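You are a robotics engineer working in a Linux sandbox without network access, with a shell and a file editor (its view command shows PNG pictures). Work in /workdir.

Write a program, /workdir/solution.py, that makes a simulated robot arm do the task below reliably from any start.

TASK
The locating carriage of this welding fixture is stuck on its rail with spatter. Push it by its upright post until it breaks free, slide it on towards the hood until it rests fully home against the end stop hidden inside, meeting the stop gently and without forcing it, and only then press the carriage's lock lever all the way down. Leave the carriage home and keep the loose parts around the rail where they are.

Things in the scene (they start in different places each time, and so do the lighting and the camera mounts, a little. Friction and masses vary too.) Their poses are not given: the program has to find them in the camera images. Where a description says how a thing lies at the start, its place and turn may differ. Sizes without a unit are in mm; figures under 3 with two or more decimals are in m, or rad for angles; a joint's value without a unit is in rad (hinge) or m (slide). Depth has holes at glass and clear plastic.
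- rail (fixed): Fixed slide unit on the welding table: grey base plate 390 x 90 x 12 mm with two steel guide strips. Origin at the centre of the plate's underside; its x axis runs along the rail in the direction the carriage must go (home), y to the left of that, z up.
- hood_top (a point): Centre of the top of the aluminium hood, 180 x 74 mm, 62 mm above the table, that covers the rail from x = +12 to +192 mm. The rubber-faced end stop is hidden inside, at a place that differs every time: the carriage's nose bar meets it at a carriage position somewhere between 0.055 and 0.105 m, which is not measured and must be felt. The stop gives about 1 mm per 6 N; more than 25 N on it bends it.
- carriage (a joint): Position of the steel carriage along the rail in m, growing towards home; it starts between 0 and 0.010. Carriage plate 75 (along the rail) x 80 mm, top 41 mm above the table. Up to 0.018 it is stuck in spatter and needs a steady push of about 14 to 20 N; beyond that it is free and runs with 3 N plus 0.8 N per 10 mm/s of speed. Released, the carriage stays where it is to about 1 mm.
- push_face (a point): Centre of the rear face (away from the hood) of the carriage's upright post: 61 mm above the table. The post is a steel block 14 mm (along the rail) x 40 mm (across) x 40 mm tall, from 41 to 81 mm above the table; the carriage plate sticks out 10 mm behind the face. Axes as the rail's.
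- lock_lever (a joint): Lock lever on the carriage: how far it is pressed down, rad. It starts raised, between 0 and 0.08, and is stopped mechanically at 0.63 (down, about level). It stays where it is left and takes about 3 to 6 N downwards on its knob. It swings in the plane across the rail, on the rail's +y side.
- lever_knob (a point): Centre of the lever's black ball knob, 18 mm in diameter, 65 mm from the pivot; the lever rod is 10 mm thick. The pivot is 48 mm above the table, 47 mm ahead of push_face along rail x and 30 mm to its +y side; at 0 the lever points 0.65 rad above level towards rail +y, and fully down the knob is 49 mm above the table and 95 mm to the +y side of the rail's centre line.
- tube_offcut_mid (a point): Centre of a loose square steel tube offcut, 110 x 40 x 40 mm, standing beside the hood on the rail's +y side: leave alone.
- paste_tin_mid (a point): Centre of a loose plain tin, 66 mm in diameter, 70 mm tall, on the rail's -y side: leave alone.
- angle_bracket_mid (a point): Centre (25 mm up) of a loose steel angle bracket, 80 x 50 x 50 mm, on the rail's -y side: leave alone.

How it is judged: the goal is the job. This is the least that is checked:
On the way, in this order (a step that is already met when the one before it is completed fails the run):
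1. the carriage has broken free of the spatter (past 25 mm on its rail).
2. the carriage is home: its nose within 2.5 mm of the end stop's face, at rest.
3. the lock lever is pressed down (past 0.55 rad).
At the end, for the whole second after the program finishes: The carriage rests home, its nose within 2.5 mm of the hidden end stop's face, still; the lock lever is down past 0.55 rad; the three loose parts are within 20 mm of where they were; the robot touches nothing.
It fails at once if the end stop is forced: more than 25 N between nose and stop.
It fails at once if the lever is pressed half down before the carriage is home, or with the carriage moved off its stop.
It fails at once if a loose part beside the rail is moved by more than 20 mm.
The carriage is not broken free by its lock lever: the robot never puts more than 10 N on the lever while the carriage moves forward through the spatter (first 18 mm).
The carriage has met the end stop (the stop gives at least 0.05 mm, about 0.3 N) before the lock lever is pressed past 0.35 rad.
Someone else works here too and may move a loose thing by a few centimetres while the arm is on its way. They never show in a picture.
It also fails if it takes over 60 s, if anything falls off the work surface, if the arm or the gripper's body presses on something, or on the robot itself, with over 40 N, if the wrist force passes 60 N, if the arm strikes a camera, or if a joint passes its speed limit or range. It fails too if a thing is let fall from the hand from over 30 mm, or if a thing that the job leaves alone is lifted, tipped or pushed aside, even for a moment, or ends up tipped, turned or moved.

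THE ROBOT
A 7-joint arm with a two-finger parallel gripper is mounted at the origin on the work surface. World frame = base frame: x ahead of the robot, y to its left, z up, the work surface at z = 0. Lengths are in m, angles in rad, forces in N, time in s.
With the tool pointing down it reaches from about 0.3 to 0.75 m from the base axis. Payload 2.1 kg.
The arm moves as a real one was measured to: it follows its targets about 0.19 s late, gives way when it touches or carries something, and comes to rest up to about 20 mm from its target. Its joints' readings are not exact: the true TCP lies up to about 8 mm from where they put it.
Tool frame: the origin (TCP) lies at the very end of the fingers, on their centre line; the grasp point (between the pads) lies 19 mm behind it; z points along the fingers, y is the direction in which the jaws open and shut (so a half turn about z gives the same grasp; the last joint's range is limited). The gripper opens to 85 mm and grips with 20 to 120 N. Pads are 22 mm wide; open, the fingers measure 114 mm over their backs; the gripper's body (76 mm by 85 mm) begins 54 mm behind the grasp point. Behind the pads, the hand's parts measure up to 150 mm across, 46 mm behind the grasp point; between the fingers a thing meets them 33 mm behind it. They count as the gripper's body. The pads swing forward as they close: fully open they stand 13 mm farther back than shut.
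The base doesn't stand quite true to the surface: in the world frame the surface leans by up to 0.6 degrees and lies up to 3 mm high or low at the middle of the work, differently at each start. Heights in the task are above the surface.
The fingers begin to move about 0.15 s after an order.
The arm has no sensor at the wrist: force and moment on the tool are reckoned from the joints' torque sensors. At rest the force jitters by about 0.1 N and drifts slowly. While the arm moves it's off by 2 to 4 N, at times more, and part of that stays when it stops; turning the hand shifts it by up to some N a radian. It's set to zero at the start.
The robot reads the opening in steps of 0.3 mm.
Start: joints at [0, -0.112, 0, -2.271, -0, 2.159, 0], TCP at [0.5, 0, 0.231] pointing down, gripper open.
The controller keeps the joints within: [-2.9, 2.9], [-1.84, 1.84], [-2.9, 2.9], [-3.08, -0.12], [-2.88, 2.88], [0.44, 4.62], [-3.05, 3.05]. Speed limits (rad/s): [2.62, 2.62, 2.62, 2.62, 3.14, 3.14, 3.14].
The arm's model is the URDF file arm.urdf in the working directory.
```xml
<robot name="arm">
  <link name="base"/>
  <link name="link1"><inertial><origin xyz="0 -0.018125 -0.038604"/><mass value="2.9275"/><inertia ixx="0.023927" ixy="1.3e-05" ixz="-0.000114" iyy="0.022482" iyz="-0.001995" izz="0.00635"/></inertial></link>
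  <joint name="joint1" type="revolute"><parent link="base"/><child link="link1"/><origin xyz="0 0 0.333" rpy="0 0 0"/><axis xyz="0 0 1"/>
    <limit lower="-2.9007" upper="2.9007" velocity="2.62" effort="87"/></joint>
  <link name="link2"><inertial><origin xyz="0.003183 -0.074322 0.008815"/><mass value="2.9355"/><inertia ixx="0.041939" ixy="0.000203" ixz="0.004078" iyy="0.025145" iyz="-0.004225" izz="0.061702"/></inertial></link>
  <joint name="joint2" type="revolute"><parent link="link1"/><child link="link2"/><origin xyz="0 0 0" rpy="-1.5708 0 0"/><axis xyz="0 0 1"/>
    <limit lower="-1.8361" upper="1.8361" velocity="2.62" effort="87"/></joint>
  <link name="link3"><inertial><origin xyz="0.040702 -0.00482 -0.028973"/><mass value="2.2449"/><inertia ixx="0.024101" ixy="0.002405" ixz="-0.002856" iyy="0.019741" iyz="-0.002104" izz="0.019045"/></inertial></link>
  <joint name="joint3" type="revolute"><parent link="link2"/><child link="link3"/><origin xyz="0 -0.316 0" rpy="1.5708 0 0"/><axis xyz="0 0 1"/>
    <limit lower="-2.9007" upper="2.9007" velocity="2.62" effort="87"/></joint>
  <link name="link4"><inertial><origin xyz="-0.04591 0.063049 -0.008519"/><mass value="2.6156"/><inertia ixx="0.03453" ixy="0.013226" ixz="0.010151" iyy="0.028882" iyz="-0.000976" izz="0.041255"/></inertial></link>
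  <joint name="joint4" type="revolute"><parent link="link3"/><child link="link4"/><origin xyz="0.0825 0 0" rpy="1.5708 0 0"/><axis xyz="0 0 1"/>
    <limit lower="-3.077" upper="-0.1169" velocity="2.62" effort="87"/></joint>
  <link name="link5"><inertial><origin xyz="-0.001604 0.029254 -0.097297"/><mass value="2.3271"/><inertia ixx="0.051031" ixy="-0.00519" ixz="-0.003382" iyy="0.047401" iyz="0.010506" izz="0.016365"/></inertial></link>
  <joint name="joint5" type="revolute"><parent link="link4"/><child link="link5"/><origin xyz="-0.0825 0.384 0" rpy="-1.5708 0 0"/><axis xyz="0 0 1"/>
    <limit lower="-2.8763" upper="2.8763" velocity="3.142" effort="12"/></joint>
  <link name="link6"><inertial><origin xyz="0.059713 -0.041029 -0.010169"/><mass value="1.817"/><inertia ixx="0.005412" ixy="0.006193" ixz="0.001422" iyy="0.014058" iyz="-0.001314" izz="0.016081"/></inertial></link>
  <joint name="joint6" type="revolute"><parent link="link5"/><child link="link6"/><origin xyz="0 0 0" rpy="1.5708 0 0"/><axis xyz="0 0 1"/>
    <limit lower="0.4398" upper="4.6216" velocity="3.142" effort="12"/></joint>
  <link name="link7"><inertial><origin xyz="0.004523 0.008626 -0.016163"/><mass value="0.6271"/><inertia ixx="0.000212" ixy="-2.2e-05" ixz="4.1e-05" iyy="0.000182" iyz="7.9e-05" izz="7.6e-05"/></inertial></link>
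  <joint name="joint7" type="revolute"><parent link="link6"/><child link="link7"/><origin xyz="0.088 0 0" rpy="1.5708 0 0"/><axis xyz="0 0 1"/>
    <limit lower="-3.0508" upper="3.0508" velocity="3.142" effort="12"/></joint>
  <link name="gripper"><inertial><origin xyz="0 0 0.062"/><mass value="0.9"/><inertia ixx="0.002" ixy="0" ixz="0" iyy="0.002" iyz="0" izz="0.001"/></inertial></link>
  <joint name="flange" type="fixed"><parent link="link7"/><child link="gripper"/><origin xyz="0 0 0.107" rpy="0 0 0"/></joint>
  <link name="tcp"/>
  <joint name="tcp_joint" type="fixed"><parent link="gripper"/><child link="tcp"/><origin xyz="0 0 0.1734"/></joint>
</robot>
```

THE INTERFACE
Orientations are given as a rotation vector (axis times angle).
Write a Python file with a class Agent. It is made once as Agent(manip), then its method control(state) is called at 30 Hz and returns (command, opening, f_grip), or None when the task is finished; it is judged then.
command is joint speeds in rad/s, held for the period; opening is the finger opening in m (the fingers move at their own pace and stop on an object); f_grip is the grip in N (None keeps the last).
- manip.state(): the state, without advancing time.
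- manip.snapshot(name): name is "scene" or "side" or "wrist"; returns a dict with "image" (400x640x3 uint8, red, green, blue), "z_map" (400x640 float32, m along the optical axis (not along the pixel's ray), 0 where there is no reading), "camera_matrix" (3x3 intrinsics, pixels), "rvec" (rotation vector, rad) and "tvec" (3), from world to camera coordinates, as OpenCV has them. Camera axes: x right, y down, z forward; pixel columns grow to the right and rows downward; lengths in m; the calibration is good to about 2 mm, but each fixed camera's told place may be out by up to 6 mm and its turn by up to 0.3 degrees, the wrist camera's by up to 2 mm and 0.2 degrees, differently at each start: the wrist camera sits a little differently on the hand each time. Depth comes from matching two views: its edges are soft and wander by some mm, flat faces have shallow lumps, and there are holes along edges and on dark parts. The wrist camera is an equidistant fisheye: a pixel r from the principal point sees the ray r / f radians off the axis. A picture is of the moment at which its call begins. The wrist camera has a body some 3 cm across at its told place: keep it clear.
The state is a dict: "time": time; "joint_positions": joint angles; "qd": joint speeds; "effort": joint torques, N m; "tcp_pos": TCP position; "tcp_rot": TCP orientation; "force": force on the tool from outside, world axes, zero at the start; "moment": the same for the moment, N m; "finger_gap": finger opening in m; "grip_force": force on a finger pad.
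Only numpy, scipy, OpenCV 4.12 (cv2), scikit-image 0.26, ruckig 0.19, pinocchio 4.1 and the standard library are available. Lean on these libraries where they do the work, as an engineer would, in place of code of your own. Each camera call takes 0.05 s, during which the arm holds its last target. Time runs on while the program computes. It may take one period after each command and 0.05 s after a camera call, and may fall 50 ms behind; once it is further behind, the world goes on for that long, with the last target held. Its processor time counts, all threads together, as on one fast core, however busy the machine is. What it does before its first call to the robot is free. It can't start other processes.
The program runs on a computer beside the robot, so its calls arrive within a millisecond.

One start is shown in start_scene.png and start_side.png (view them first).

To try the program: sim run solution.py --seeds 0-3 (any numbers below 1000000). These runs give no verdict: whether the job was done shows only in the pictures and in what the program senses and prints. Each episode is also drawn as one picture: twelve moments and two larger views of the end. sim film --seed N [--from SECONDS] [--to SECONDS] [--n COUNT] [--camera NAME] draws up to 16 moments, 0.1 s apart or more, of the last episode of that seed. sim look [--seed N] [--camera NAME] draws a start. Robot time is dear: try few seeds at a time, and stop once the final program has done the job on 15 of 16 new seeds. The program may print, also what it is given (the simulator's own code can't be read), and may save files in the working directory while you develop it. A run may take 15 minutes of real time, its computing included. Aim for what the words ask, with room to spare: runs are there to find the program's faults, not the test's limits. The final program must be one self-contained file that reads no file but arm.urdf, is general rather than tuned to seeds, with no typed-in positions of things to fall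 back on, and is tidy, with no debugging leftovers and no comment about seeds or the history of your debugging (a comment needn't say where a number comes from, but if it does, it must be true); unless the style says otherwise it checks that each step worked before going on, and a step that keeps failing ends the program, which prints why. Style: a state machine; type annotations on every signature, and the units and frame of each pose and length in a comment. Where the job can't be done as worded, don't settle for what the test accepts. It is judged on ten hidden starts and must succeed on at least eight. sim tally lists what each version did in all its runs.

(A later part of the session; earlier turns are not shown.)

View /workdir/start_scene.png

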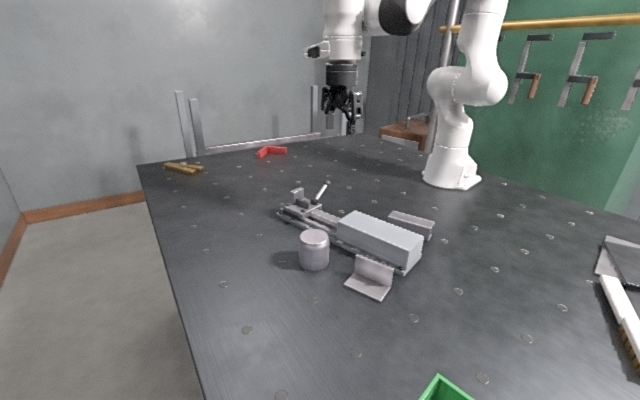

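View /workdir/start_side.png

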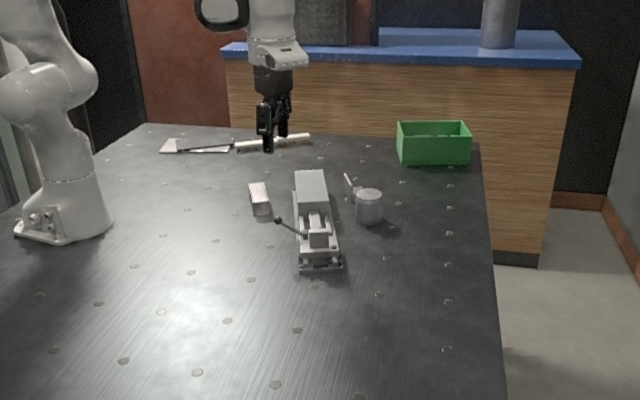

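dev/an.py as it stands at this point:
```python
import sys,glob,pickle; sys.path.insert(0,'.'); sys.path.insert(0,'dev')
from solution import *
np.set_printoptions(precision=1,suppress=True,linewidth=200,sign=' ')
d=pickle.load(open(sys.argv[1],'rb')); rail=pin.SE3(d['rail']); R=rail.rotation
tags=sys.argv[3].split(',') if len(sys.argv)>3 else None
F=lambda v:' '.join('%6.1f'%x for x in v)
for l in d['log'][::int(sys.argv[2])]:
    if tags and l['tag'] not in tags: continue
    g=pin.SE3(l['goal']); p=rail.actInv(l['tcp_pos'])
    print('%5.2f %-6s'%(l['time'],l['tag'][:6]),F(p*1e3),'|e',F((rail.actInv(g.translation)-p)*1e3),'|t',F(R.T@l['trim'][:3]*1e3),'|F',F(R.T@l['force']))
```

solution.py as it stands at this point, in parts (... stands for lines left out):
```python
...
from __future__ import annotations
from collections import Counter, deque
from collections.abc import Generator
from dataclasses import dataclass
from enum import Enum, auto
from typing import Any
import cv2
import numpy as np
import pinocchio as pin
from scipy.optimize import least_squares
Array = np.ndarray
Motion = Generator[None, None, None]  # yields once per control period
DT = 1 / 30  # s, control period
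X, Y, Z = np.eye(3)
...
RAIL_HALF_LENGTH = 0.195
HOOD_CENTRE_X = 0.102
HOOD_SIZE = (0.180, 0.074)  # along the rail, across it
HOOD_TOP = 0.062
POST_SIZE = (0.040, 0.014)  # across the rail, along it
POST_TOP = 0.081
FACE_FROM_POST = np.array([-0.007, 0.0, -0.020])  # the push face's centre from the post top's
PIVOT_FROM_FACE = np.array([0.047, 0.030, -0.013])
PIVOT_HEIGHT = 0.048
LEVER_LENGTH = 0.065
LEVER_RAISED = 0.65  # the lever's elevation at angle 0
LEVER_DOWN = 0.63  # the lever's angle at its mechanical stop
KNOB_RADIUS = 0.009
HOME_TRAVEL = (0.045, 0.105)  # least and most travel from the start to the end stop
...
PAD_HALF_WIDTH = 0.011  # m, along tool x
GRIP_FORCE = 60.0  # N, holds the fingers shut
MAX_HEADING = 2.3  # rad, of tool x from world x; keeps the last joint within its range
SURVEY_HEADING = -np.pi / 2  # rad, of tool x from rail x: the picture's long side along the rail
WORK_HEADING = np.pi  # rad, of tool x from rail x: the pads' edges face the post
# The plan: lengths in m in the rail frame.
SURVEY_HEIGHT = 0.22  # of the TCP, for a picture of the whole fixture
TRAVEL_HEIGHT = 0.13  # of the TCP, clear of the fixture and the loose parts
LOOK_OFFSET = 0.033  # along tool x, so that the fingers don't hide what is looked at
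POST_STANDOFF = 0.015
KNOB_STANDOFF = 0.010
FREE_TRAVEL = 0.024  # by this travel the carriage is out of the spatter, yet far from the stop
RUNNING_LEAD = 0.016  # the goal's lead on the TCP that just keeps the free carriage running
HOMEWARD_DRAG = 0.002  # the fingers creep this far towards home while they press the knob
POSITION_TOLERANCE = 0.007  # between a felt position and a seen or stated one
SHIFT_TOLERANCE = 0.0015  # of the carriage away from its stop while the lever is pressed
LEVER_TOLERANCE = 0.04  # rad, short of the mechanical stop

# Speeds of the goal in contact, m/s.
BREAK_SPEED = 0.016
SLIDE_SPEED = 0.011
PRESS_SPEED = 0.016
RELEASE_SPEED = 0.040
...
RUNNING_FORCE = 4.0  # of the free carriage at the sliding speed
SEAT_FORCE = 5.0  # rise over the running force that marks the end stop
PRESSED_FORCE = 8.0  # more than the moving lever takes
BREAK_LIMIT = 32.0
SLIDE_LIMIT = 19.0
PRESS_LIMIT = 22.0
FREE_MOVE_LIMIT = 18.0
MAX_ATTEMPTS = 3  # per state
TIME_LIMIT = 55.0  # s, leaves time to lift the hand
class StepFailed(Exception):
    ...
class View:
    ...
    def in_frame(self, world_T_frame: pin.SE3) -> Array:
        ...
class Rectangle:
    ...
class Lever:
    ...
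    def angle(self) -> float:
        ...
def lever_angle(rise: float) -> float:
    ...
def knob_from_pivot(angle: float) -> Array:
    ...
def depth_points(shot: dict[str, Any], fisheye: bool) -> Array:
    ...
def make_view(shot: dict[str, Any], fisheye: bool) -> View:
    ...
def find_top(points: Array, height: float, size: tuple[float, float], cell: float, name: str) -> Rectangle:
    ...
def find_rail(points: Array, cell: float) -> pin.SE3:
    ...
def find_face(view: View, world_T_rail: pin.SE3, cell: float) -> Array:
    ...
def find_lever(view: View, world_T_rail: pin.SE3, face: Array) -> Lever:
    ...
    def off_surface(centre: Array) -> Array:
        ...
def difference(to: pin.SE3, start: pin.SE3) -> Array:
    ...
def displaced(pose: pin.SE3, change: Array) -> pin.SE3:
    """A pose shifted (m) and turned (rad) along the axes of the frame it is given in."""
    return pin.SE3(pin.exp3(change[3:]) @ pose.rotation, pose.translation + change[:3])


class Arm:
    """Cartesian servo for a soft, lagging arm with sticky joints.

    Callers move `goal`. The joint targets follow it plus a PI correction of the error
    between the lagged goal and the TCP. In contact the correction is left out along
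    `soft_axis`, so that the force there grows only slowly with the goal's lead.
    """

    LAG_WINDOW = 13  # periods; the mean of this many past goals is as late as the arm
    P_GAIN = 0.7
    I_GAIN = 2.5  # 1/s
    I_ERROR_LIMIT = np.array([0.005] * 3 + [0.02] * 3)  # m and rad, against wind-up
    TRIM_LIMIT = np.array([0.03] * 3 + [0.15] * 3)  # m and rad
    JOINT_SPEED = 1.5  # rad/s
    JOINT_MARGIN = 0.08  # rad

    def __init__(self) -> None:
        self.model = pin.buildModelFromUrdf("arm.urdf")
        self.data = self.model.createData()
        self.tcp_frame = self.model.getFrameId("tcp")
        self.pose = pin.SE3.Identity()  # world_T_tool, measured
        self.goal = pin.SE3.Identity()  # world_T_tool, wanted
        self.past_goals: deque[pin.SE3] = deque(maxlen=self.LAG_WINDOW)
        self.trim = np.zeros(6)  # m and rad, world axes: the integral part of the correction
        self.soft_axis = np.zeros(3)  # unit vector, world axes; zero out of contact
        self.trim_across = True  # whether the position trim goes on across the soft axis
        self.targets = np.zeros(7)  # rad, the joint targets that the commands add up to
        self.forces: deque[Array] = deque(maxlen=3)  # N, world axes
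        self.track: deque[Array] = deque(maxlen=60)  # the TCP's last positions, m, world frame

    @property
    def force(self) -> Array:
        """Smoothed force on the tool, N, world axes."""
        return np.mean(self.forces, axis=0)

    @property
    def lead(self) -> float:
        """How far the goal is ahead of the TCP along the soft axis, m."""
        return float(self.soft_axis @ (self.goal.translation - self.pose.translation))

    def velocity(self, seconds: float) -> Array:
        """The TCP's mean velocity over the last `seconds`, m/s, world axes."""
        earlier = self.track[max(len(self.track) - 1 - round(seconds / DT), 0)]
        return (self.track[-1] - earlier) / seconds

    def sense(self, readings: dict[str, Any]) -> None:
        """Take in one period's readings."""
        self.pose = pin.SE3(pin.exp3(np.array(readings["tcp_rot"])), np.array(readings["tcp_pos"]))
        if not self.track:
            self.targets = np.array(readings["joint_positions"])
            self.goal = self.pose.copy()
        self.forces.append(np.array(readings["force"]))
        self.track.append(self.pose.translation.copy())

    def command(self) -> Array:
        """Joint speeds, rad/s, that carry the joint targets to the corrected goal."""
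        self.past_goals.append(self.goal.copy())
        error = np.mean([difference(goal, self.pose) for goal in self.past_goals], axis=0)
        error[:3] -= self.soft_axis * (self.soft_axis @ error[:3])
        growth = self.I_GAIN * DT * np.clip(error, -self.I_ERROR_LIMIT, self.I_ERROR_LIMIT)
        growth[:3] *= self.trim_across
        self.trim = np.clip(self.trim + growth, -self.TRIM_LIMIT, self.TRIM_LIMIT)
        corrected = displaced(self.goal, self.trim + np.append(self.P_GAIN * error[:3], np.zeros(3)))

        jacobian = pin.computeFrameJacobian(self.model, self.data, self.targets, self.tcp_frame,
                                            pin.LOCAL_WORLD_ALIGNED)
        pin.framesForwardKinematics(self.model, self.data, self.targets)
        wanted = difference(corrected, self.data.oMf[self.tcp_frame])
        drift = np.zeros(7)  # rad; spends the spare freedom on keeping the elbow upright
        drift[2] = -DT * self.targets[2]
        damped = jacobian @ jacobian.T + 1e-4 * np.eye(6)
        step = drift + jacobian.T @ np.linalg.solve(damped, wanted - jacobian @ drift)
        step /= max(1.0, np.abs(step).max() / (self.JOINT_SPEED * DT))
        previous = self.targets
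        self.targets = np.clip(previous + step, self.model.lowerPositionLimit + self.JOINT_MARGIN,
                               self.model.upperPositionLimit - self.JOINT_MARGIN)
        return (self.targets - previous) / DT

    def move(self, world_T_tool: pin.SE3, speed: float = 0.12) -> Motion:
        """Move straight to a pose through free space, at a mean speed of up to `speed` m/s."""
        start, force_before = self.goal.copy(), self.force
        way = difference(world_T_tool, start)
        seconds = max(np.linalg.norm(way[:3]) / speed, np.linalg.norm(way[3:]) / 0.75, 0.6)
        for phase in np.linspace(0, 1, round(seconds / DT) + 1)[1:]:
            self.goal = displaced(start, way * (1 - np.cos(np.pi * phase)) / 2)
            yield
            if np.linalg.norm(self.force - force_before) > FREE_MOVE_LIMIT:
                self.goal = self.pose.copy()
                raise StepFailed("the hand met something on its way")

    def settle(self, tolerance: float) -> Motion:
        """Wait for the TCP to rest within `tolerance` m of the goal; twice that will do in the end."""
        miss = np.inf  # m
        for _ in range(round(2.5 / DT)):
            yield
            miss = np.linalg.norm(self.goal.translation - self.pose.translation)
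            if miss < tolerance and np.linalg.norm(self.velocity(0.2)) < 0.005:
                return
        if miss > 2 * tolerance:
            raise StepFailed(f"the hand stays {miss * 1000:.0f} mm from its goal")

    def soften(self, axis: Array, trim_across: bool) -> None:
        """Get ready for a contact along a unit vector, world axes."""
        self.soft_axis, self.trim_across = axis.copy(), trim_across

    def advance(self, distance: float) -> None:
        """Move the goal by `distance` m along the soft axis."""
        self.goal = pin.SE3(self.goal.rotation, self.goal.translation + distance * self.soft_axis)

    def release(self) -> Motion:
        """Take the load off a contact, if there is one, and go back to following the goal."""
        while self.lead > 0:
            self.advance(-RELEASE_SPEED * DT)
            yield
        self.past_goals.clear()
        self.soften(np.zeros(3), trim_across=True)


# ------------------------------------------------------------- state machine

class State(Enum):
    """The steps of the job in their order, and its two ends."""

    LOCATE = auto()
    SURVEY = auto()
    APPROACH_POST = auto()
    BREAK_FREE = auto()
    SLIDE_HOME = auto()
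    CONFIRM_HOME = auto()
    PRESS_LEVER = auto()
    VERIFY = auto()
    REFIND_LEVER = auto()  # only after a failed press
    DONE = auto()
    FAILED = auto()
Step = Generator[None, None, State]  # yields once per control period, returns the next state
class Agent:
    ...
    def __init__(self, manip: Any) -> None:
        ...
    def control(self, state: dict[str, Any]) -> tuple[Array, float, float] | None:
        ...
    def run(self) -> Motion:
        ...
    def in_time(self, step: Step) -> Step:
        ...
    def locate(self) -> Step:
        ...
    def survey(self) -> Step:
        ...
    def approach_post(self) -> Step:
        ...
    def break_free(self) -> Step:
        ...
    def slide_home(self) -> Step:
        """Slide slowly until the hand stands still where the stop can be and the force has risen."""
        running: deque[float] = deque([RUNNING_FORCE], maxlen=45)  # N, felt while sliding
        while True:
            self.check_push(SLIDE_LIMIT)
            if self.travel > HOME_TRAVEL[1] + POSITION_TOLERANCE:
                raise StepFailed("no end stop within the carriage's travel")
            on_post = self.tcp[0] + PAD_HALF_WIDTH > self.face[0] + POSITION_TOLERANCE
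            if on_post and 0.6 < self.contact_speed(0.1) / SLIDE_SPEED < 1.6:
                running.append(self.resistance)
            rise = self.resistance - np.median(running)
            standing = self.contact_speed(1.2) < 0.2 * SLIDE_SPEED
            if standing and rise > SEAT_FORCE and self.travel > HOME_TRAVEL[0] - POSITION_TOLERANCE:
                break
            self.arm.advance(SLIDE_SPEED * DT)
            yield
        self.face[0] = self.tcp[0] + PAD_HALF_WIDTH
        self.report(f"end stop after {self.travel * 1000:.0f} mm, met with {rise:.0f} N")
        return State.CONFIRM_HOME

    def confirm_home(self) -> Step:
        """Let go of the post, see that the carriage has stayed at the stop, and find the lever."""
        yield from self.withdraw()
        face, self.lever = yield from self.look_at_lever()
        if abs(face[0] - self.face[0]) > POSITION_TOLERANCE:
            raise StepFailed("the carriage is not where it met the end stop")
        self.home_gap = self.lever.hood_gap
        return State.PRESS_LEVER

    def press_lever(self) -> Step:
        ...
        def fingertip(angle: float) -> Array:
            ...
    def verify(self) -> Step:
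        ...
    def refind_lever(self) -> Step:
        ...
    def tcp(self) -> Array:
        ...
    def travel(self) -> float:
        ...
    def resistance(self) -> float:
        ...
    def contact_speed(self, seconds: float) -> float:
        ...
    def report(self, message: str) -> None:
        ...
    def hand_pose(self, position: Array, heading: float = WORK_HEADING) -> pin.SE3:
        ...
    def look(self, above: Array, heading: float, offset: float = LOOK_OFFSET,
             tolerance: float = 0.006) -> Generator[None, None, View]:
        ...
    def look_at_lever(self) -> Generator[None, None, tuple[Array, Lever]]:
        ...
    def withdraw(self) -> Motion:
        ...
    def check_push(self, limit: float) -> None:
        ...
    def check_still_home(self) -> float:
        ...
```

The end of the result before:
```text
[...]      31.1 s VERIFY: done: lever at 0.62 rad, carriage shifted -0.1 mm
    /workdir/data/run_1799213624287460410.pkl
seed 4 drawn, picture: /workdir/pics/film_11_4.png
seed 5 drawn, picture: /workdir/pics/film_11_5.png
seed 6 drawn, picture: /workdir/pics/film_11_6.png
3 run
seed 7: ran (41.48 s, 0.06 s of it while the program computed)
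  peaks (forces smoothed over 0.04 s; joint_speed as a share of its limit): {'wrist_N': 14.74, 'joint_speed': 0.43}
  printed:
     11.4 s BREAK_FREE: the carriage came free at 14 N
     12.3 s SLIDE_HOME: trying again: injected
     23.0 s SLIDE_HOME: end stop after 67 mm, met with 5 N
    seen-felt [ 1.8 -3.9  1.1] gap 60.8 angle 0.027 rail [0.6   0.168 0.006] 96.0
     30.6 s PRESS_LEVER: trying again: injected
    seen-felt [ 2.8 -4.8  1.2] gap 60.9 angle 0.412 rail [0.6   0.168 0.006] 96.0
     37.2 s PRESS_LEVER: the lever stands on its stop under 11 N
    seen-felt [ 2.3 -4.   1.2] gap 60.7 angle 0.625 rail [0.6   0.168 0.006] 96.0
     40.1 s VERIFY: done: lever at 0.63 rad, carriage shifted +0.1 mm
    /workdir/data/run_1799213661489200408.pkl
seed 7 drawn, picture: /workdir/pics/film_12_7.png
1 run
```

```bash
cd /workdir; cat dev/logged.py > dev/repush.py; cat >> dev/repush.py <<'E'
_B=Agent
class Agent(_B):
    n=0
    def confirm_home(s):
        global SEAT_FORCE
        v=make_view(s.manip.snapshot('wrist'),True)
        try:
            l=find_lever(v,s.world_T_rail,s.face+np.array([.001,-.003,0])); print('in contact: gap %.1f'%(l.hood_gap*1e3),'knob-47-felt %.1f'%((l.knob[0]-.047-s.face[0])*1e3), 'tilt',np.degrees(s.world_T_rail.rotation.T@s.arm.pose.rotation[:,2]).round(1))
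        except StepFailed as e: print(e)
        r=yield from super().confirm_home()
        s.n+=1; SEAT_FORCE=10.
        return State.APPROACH_POST if s.n==1 else State.DONE
E
sim run dev/repush.py --seeds 4; python3 dev/an.py data/run_1799213621130939492.pkl 4 SLIDE_HOME
```

```text
seed 4: ran (32.95 s)
  peaks (forces smoothed over 0.04 s; joint_speed as a share of its limit): {'wrist_N': 16.0, 'joint_speed': 0.29}
  printed:
     10.2 s BREAK_FREE: the carriage came free at 17 N
     16.0 s SLIDE_HOME: end stop after 80 mm, met with 7 N
    in contact: gap 45.7 knob-47-felt -0.3 tilt [ -0.2   0.1 -57.3]
    seen-felt [ 3.5 -4.2  1.5] gap 47.2 angle 0.031 rail [0.541 0.013 0.004] 75.0
     27.8 s SLIDE_HOME: end stop after 81 mm, met with 10 N
    in contact: gap 44.8 knob-47-felt -0.5 tilt [ -0.2   0.1 -57.3]
    seen-felt [ 1.7 -0.6  0.5] gap 47.4 angle 0.031 rail [0.541 0.013 0.004] 75.0
    /workdir/data/run_1799213715540066028.pkl
seed 4 drawn, picture: /workdir/pics/film_13_4.png
1 run
11.40 SLIDE_ -149.7    1.6   56.2 |e   16.4    4.5    2.4 |t   -3.0   -3.8   -0.7 |F  -10.8   -1.5    0.9
11.53 SLIDE_ -142.6    1.2   56.4 |e   10.8    4.9    2.3 |t   -3.0   -3.8   -0.7 |F   -4.2   -2.3    0.9
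11.67 SLIDE_ -142.6    1.2   56.3 |e   12.2    4.8    2.4 |t   -3.0   -3.8   -0.7 |F   -3.7   -3.4    0.4
11.80 SLIDE_ -142.6    1.3   56.3 |e   13.7    4.8    2.4 |t   -3.0   -3.8   -0.7 |F   -3.8   -2.5    0.4
11.93 SLIDE_ -142.6    1.2   56.3 |e   15.1    4.8    2.4 |t   -3.0   -3.8   -0.7 |F   -4.1   -2.7    0.2
12.07 SLIDE_ -142.5    1.3   56.3 |e   16.5    4.8    2.4 |t   -3.0   -3.8   -0.7 |F   -5.3   -3.1    0.3
12.20 SLIDE_ -142.4    1.3   56.3 |e   17.8    4.7    2.4 |t   -3.0   -3.8   -0.7 |F   -5.6   -3.6    0.4
12.33 SLIDE_ -141.6    1.3   56.3 |e   18.6    4.8    2.4 |t   -3.0   -3.8   -0.7 |F   -6.8   -1.5    0.1
12.47 SLIDE_ -140.3    1.3   56.3 |e   18.7    4.8    2.3 |t   -3.0   -3.8   -0.7 |F   -6.7   -4.3   -0.8
12.60 SLIDE_ -138.6    1.2   56.3 |e   18.5    4.8    2.3 |t   -3.0   -3.8   -0.7 |F   -8.3   -2.6    2.4
12.73 SLIDE_ -136.7    1.2   56.4 |e   18.1    4.9    2.3 |t   -3.0   -3.8   -0.7 |F   -7.0   -3.0    0.3
12.87 SLIDE_ -134.9    1.1   56.4 |e   17.7    5.0    2.3 |t   -3.0   -3.8   -0.7 |F   -6.9   -3.9    0.9
13.00 SLIDE_ -133.0    1.0   56.4 |e   17.3    5.1    2.3 |t   -3.0   -3.8   -0.7 |F   -7.7   -3.8   -0.2
13.13 SLIDE_ -131.3    0.9   56.5 |e   17.0    5.2    2.2 |t   -3.0   -3.8   -0.7 |F   -8.6   -2.9   -1.7
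13.27 SLIDE_ -129.6    0.8   56.5 |e   16.8    5.3    2.2 |t   -3.0   -3.8   -0.7 |F   -8.9   -3.7   -0.8
13.40 SLIDE_ -128.0    0.7   56.5 |e   16.7    5.4    2.2 |t   -3.0   -3.8   -0.7 |F   -7.9   -3.5   -0.3
13.53 SLIDE_ -126.5    0.6   56.6 |e   16.6    5.5    2.1 |t   -3.0   -3.8   -0.7 |F   -6.6   -3.5   -1.9
13.67 SLIDE_ -125.0    0.6   56.6 |e   16.6    5.5    2.1 |t   -3.0   -3.8   -0.7 |F   -8.0   -4.3   -0.2
13.80 SLIDE_ -123.5    0.5   56.6 |e   16.6    5.5    2.1 |t   -3.0   -3.8   -0.7 |F   -6.8   -6.0   -0.8
13.93 SLIDE_ -122.1    0.5   56.6 |e   16.6    5.6    2.1 |t   -3.0   -3.8   -0.7 |F   -7.5   -5.0    1.6
14.07 SLIDE_ -120.7    0.4   56.6 |e   16.7    5.7    2.0 |t   -3.0   -3.8   -0.7 |F   -8.4   -4.2    1.0
14.20 SLIDE_ -119.4    0.4   56.6 |e   16.9    5.7    2.0 |t   -3.0   -3.8   -0.7 |F   -7.2   -4.5    0.7
14.33 SLIDE_ -118.1    0.4   56.6 |e   17.1    5.7    2.0 |t   -3.0   -3.8   -0.7 |F   -7.8   -4.5   -1.3
14.47 SLIDE_ -118.0    0.3   56.6 |e   18.4    5.8    2.0 |t   -3.0   -3.8   -0.7 |F   -8.1   -4.1   -1.3
14.60 SLIDE_ -117.9    0.3   56.7 |e   19.8    5.8    2.0 |t   -3.0   -3.8   -0.7 |F   -7.8   -3.9   -1.8
14.73 SLIDE_ -117.8    0.3   56.7 |e   21.2    5.8    2.0 |t   -3.0   -3.8   -0.7 |F   -9.1   -3.7   -1.3
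14.87 SLIDE_ -117.7    0.3   56.7 |e   22.5    5.8    2.0 |t   -3.0   -3.8   -0.7 |F   -9.4   -3.5    0.2
15.00 SLIDE_ -117.5    0.3   56.7 |e   23.8    5.8    2.0 |t   -3.0   -3.8   -0.7 |F  -10.3   -2.7    0.3
15.13 SLIDE_ -117.4    0.3   56.7 |e   25.2    5.8    2.0 |t   -3.0   -3.8   -0.7 |F  -10.8   -2.4    0.2
15.27 SLIDE_ -117.3    0.3   56.7 |e   26.5    5.8    2.0 |t   -3.0   -3.8   -0.7 |F  -10.5   -2.3    0.0
15.40 SLIDE_ -117.1    0.3   56.7 |e   27.8    5.8    2.0 |t   -3.0   -3.8   -0.7 |F  -11.5   -2.7   -0.6
15.53 SLIDE_ -117.0    0.3   56.7 |e   29.1    5.8    2.0 |t   -3.0   -3.8   -0.7 |F  -12.2   -2.7   -0.6
15.67 SLIDE_ -116.9    0.3   56.7 |e   30.5    5.8    2.0 |t   -3.0   -3.8   -0.7 |F  -12.9   -2.9   -0.7
```

```bash
cd /workdir; python3 - <<'E'
s=open('solution.py').read()
def rep(a,b):
    global s
    assert s.count(a)==1,a
    s=s.replace(a,b)
rep("SHIFT_TOLERANCE = 0.0015","READING_TOLERANCE = 0.010  # between positions taken from far-apart poses of the arm\nSHIFT_TOLERANCE = 0.0015")
rep("abs(face[0] - self.face[0]) > POSITION_TOLERANCE","abs(face[0] - self.face[0]) > READING_TOLERANCE")
rep("HOME_TRAVEL[1] + POSITION_TOLERANCE","HOME_TRAVEL[1] + READING_TOLERANCE")
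rep("the goal's lead on the TCP that just keeps the free carriage running","about the goal's lead on the TCP while the free carriage runs")
rep('''"""The steps of the job in their order, and its two ends."""''','''"""The steps of the job, and its two ends."""''')
rep("    LAG_WINDOW = 13  # periods; the mean of this many past goals is as late as the arm","    LAG_WINDOW = 13  # periods; the mean of this many past goals is about as late as the arm")
open('solution.py','w').write(s)
E
awk 'length>120' solution.py; sim run solution.py --seeds 100-107
```

```text
seed 100: ran (32.17 s)
  peaks (forces smoothed over 0.04 s; joint_speed as a share of its limit): {'wrist_N': 15.68, 'joint_speed': 0.28}
  printed:
     11.1 s BREAK_FREE: the carriage came free at 18 N
     18.9 s SLIDE_HOME: end stop after 101 mm, met with 6 N
     27.9 s PRESS_LEVER: the lever stands on its stop under 13 N
     30.8 s VERIFY: done: lever at 0.63 rad, carriage shifted +0.5 mm
seed 101: ran (29.13 s)
  peaks (forces smoothed over 0.04 s; joint_speed as a share of its limit): {'wrist_N': 15.04, 'joint_speed': 0.28}
  printed:
     11.2 s BREAK_FREE: the carriage came free at 16 N
     16.0 s SLIDE_HOME: end stop after 64 mm, met with 5 N
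     24.9 s PRESS_LEVER: the lever stands on its stop under 9 N
     27.8 s VERIFY: done: lever at 0.62 rad, carriage shifted +0.2 mm
seed 102: ran (29.2 s)
  peaks (forces smoothed over 0.04 s; joint_speed as a share of its limit): {'wrist_N': 12.8, 'joint_speed': 0.28}
  printed:
     10.2 s BREAK_FREE: the carriage came free at 14 N
     16.5 s SLIDE_HOME: end stop after 82 mm, met with 5 N
     25.0 s PRESS_LEVER: the lever stands on its stop under 11 N
     27.9 s VERIFY: done: lever at 0.63 rad, carriage shifted -0.6 mm
seed 103: ran (31.63 s)
  peaks (forces smoothed over 0.04 s; joint_speed as a share of its limit): {'wrist_N': 14.15, 'joint_speed': 0.29}
  printed:
     10.9 s BREAK_FREE: the carriage came free at 15 N
     18.5 s SLIDE_HOME: end stop after 95 mm, met with 5 N
     27.4 s PRESS_LEVER: the lever stands on its stop under 10 N
     30.3 s VERIFY: done: lever at 0.62 rad, carriage shifted -0.7 mm
seed 104: ran (28.63 s)
  peaks (forces smoothed over 0.04 s; joint_speed as a share of its limit): {'wrist_N': 13.18, 'joint_speed': 0.29}
  printed:
     10.5 s BREAK_FREE: the carriage came free at 16 N
     15.7 s SLIDE_HOME: end stop after 72 mm, met with 7 N
     24.5 s PRESS_LEVER: the lever stands on its stop under 13 N
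     27.3 s VERIFY: done: lever at 0.63 rad, carriage shifted +0.2 mm
seed 105: ran (28.53 s)
  peaks (forces smoothed over 0.04 s; joint_speed as a share of its limit): {'wrist_N': 14.23, 'joint_speed': 0.3}
  printed:
     10.4 s BREAK_FREE: the carriage came free at 15 N
     15.6 s SLIDE_HOME: end stop after 72 mm, met with 5 N
     24.4 s PRESS_LEVER: the lever stands on its stop under 11 N
     27.2 s VERIFY: done: lever at 0.62 rad, carriage shifted +0.4 mm
seed 106: ran (31.93 s)
  peaks (forces smoothed over 0.04 s; joint_speed as a share of its limit): {'wrist_N': 14.9, 'joint_speed': 0.29}
  printed:
     10.9 s BREAK_FREE: the carriage came free at 17 N
     18.9 s SLIDE_HOME: end stop after 103 mm, met with 5 N
     27.8 s PRESS_LEVER: the lever stands on its stop under 12 N
     30.6 s VERIFY: done: lever at 0.62 rad, carriage shifted +0.9 mm
seed 107: ran (30.43 s)
  peaks (forces smoothed over 0.04 s; joint_speed as a share of its limit): {'wrist_N': 13.56, 'joint_speed': 0.28}
  printed:
     10.9 s BREAK_FREE: the carriage came free at 16 N
     17.3 s SLIDE_HOME: end stop after 81 mm, met with 5 N
     26.2 s PRESS_LEVER: the lever stands on its stop under 8 N
     29.1 s VERIFY: done: lever at 0.62 rad, carriage shifted +0.4 mm
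seed 100 drawn, picture: /workdir/pics/film_21_100.png
seed 101 drawn, picture: /workdir/pics/film_21_101.png
seed 102 drawn, picture: /workdir/pics/film_21_102.png
seed 103 drawn, picture: /workdir/pics/film_21_103.png
seed 104 drawn, picture: /workdir/pics/film_21_104.png
seed 105 drawn, picture: /workdir/pics/film_21_105.png
seed 106 drawn, picture: /workdir/pics/film_21_106.png
seed 107 drawn, picture: /workdir/pics/film_21_107.png
8 run
```

```bash
cd /workdir; sim run solution.py --seeds 108-115 | grep -v drawn; sim tally; python3 - <<'E'
import cv2,glob,numpy as np
ims=[]
for s in range(100,116):
    im=cv2.imread(sorted(glob.glob(f'pics/film_*_{s}.png'))[-1])[675:1000,100:550].copy()
    cv2.putText(im,str(s),(5,315),0,.8,(0,255,255),2); ims.append(im)
cv2.imwrite('pics/ends.png',np.vstack([np.hstack(ims[i:i+4]) for i in range(0,16,4)]))
E
```

View /workdir/pics/ends.png

```text
seed 108: ran (30.03 s)
  peaks (forces smoothed over 0.04 s; joint_speed as a share of its limit): {'wrist_N': 14.64, 'joint_speed': 0.3}
  printed:
     11.9 s BREAK_FREE: the carriage came free at 16 N
     16.7 s SLIDE_HOME: end stop after 67 mm, met with 5 N
     25.4 s PRESS_LEVER: the lever stands on its stop under 9 N
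     28.7 s VERIFY: done: lever at 0.62 rad, carriage shifted +0.0 mm
seed 109: ran (30.73 s)
  peaks (forces smoothed over 0.04 s; joint_speed as a share of its limit): {'wrist_N': 15.64, 'joint_speed': 0.28}
  printed:
     11.5 s BREAK_FREE: the carriage came free at 18 N
     17.6 s SLIDE_HOME: end stop after 82 mm, met with 5 N
     26.4 s PRESS_LEVER: the lever stands on its stop under 13 N
     29.4 s VERIFY: done: lever at 0.62 rad, carriage shifted -0.2 mm
seed 110: ran (31.07 s)
  peaks (forces smoothed over 0.04 s; joint_speed as a share of its limit): {'wrist_N': 14.48, 'joint_speed': 0.31}
  printed:
     12.4 s BREAK_FREE: the carriage came free at 15 N
     17.6 s SLIDE_HOME: end stop after 70 mm, met with 6 N
     26.5 s PRESS_LEVER: the lever stands on its stop under 9 N
     29.7 s VERIFY: done: lever at 0.62 rad, carriage shifted -0.1 mm
seed 111: ran (31.63 s)
  peaks (forces smoothed over 0.04 s; joint_speed as a share of its limit): {'wrist_N': 13.94, 'joint_speed': 0.28}
  printed:
     10.9 s BREAK_FREE: the carriage came free at 14 N
     18.5 s SLIDE_HOME: end stop after 94 mm, met with 5 N
     27.4 s PRESS_LEVER: the lever stands on its stop under 11 N
     30.3 s VERIFY: done: lever at 0.62 rad, carriage shifted -0.5 mm
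seed 112: ran (29.1 s)
  peaks (forces smoothed over 0.04 s; joint_speed as a share of its limit): {'wrist_N': 13.06, 'joint_speed': 0.39}
  printed:
     10.9 s BREAK_FREE: the carriage came free at 13 N
     15.2 s SLIDE_HOME: end stop after 60 mm, met with 5 N
     24.8 s PRESS_LEVER: the lever stands on its stop under 11 N
     27.8 s VERIFY: done: lever at 0.63 rad, carriage shifted +0.2 mm
seed 113: ran (30.13 s)
  peaks (forces smoothed over 0.04 s; joint_speed as a share of its limit): {'wrist_N': 14.5, 'joint_speed': 0.29}
  printed:
     11.3 s BREAK_FREE: the carriage came free at 13 N
     17.1 s SLIDE_HOME: end stop after 79 mm, met with 5 N
     25.8 s PRESS_LEVER: the lever stands on its stop under 11 N
     28.8 s VERIFY: done: lever at 0.63 rad, carriage shifted +0.0 mm
seed 114: ran (29.53 s)
  peaks (forces smoothed over 0.04 s; joint_speed as a share of its limit): {'wrist_N': 13.5, 'joint_speed': 0.29}
  printed:
     10.2 s BREAK_FREE: the carriage came free at 12 N
     16.3 s SLIDE_HOME: end stop after 80 mm, met with 6 N
     25.2 s PRESS_LEVER: the lever stands on its stop under 12 N
     28.2 s VERIFY: done: lever at 0.62 rad, carriage shifted +0.1 mm
seed 115: ran (27.9 s)
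  peaks (forces smoothed over 0.04 s; joint_speed as a share of its limit): {'wrist_N': 14.8, 'joint_speed': 0.29}
  printed:
     10.9 s BREAK_FREE: the carriage came free at 13 N
     14.8 s SLIDE_HOME: end stop after 55 mm, met with 5 N
     23.6 s PRESS_LEVER: the lever stands on its stop under 11 N
     26.6 s VERIFY: done: lever at 0.62 rad, carriage shifted +0.0 mm
8 run
version 1, dev/grab.py: 4 runs, on seeds 0-3; peak wrist force 0 N, highest fall 0 mm, largest shift of a thing to be left alone 0 mm
version 2, dev/probe.py: 2 runs, on seeds 0-1; peak wrist force 16 N, highest fall 0 mm, largest shift of a thing to be left alone 0 mm
version 3, dev/logged.py: 2 runs, on seeds 2-3; peak wrist force 14 N, highest fall 0 mm, largest shift of a thing to be left alone 0 mm
version 4, dev/logged.py: 3 runs, on seeds 4-6; peak wrist force 15 N, highest fall 0 mm, largest shift of a thing to be left alone 0 mm
version 5, dev/fault.py: 1 runs, on seeds 7; peak wrist force 15 N, highest fall 0 mm, largest shift of a thing to be left alone 0 mm
version 6, dev/repush.py: 1 runs, on seeds 4; peak wrist force 16 N, highest fall 0 mm, largest shift of a thing to be left alone 0 mm
version 7, solution.py as it stands: 16 runs, on seeds 100-115; peak wrist force 16 N, highest fall 0 mm, largest shift of a thing to be left alone 0 mm
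```

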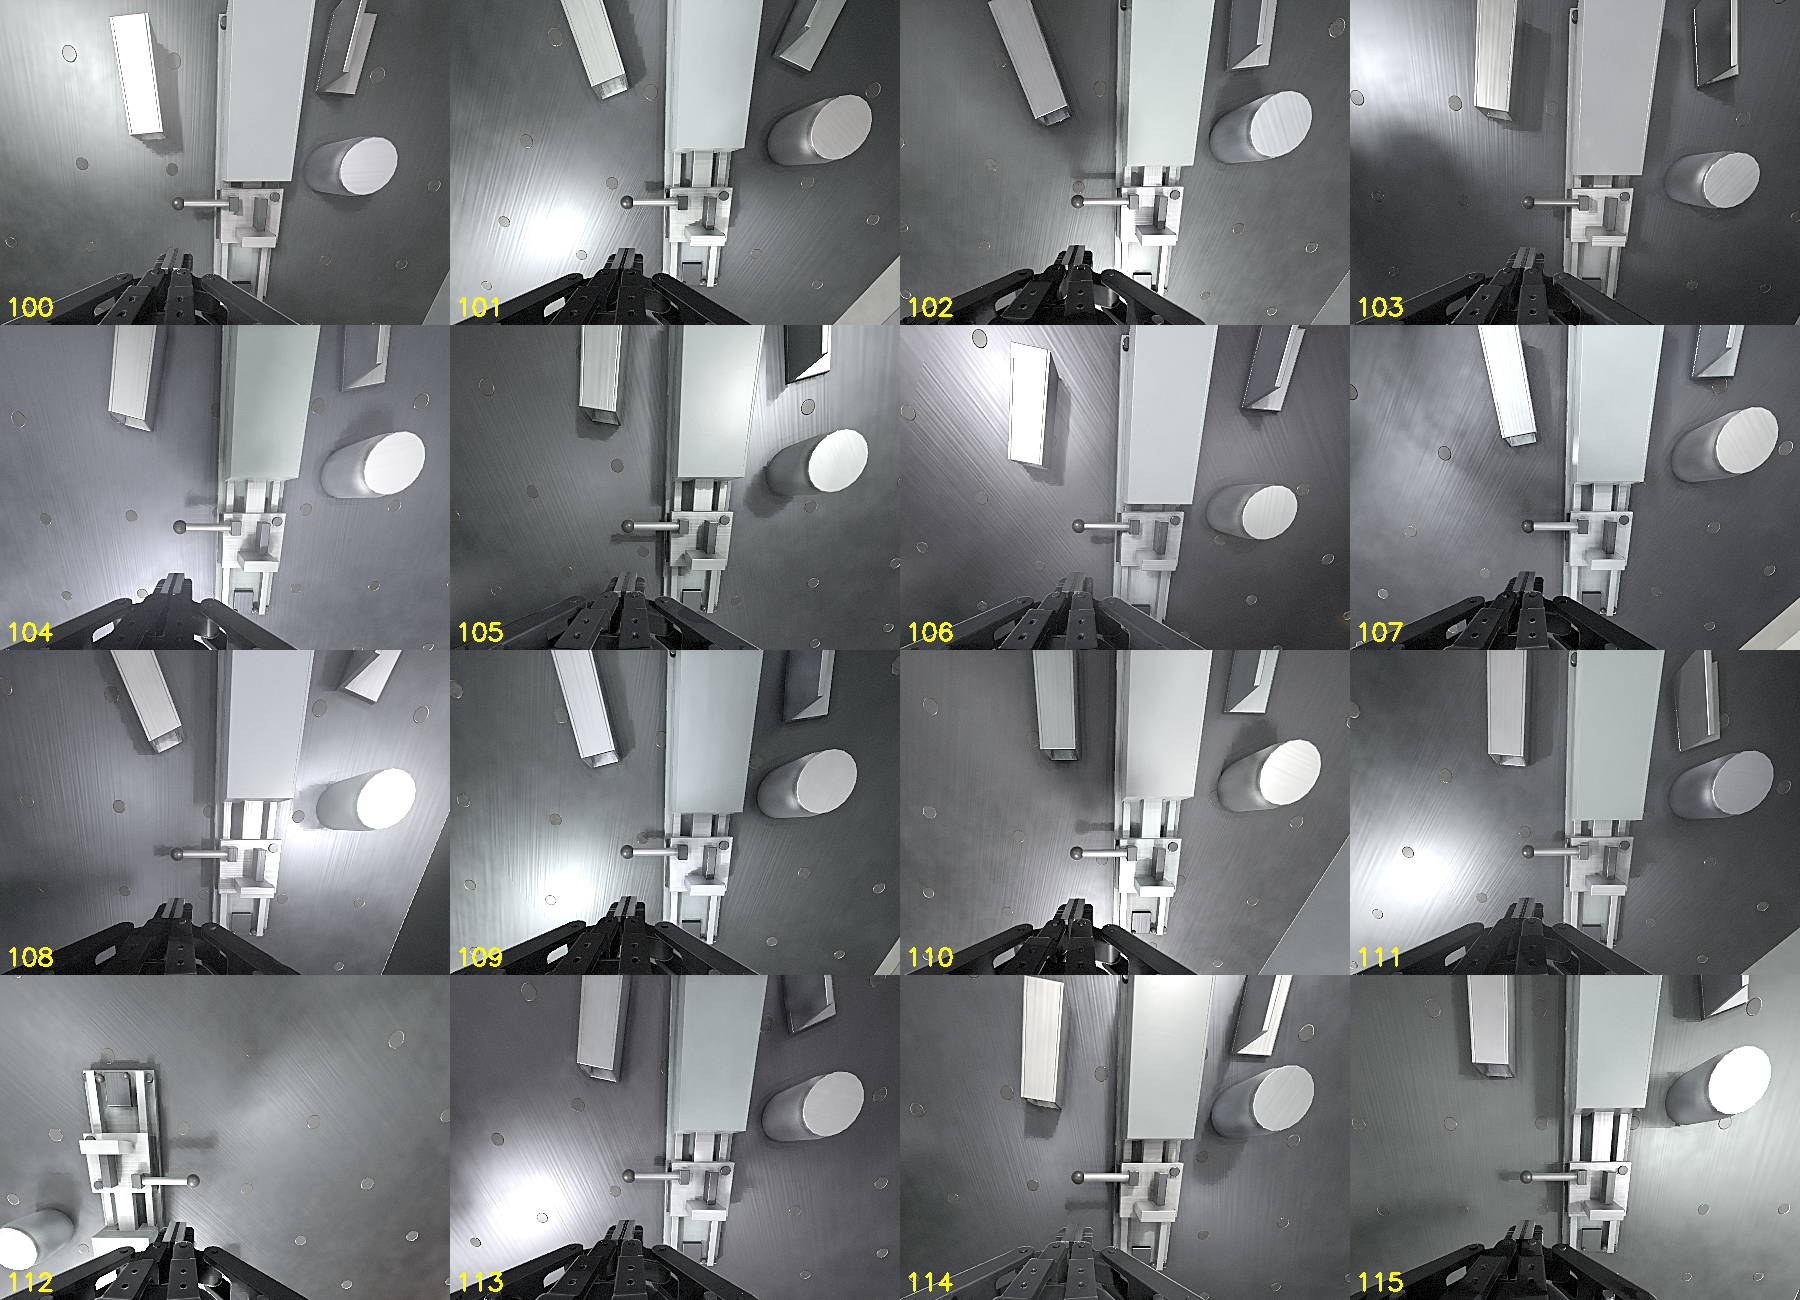

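```bash
cd /workdir; python3 - <<'E'
import pickle,sys; sys.path.insert(0,'.')
from solution import *
for f in ('data/run_1799213661489200408.pkl','data/run_1799213621130939492.pkl'):
    d=pickle.load(open(f,'rb')); rail=pin.SE3(d['rail'])
    for tag,n,sh,T in d['shots']:
        if tag in('CONFIRM_HOME','VERIFY'):
            v=make_view(sh,True); l=find_lever(v,rail,find_face(v,rail,.001)); P=v.in_frame(rail)-l.pivot
            m=(abs(P[:,1]+.03)<.0296)&(abs(P[:,2]-.014)<.003)
            print(tag,'gap %.0f'%(l.hood_gap*1e3),{g:int((m&(P[:,0]>g/1e3)).sum()) for g in (75,80,85,90,95)})
E
rm -rf __pycache__; grep -n -i "seed\|debug\|pickle" solution.py; sim tally | tail -1
```

```text
CONFIRM_HOME gap 61 {75: 1032, 80: 683, 85: 361, 90: 167, 95: 86}
VERIFY gap 61 {75: 1002, 80: 641, 85: 333, 90: 163, 95: 102}
CONFIRM_HOME gap 74 {75: 4224, 80: 3680, 85: 3141, 90: 2618, 95: 2088}
VERIFY gap 74 {75: 4030, 80: 3455, 85: 2899, 90: 2341, 95: 1803}
version 7, solution.py as it stands: 16 runs, on seeds 100-115; peak wrist force 16 N, highest fall 0 mm, largest shift of a thing to be left alone 0 mm
```

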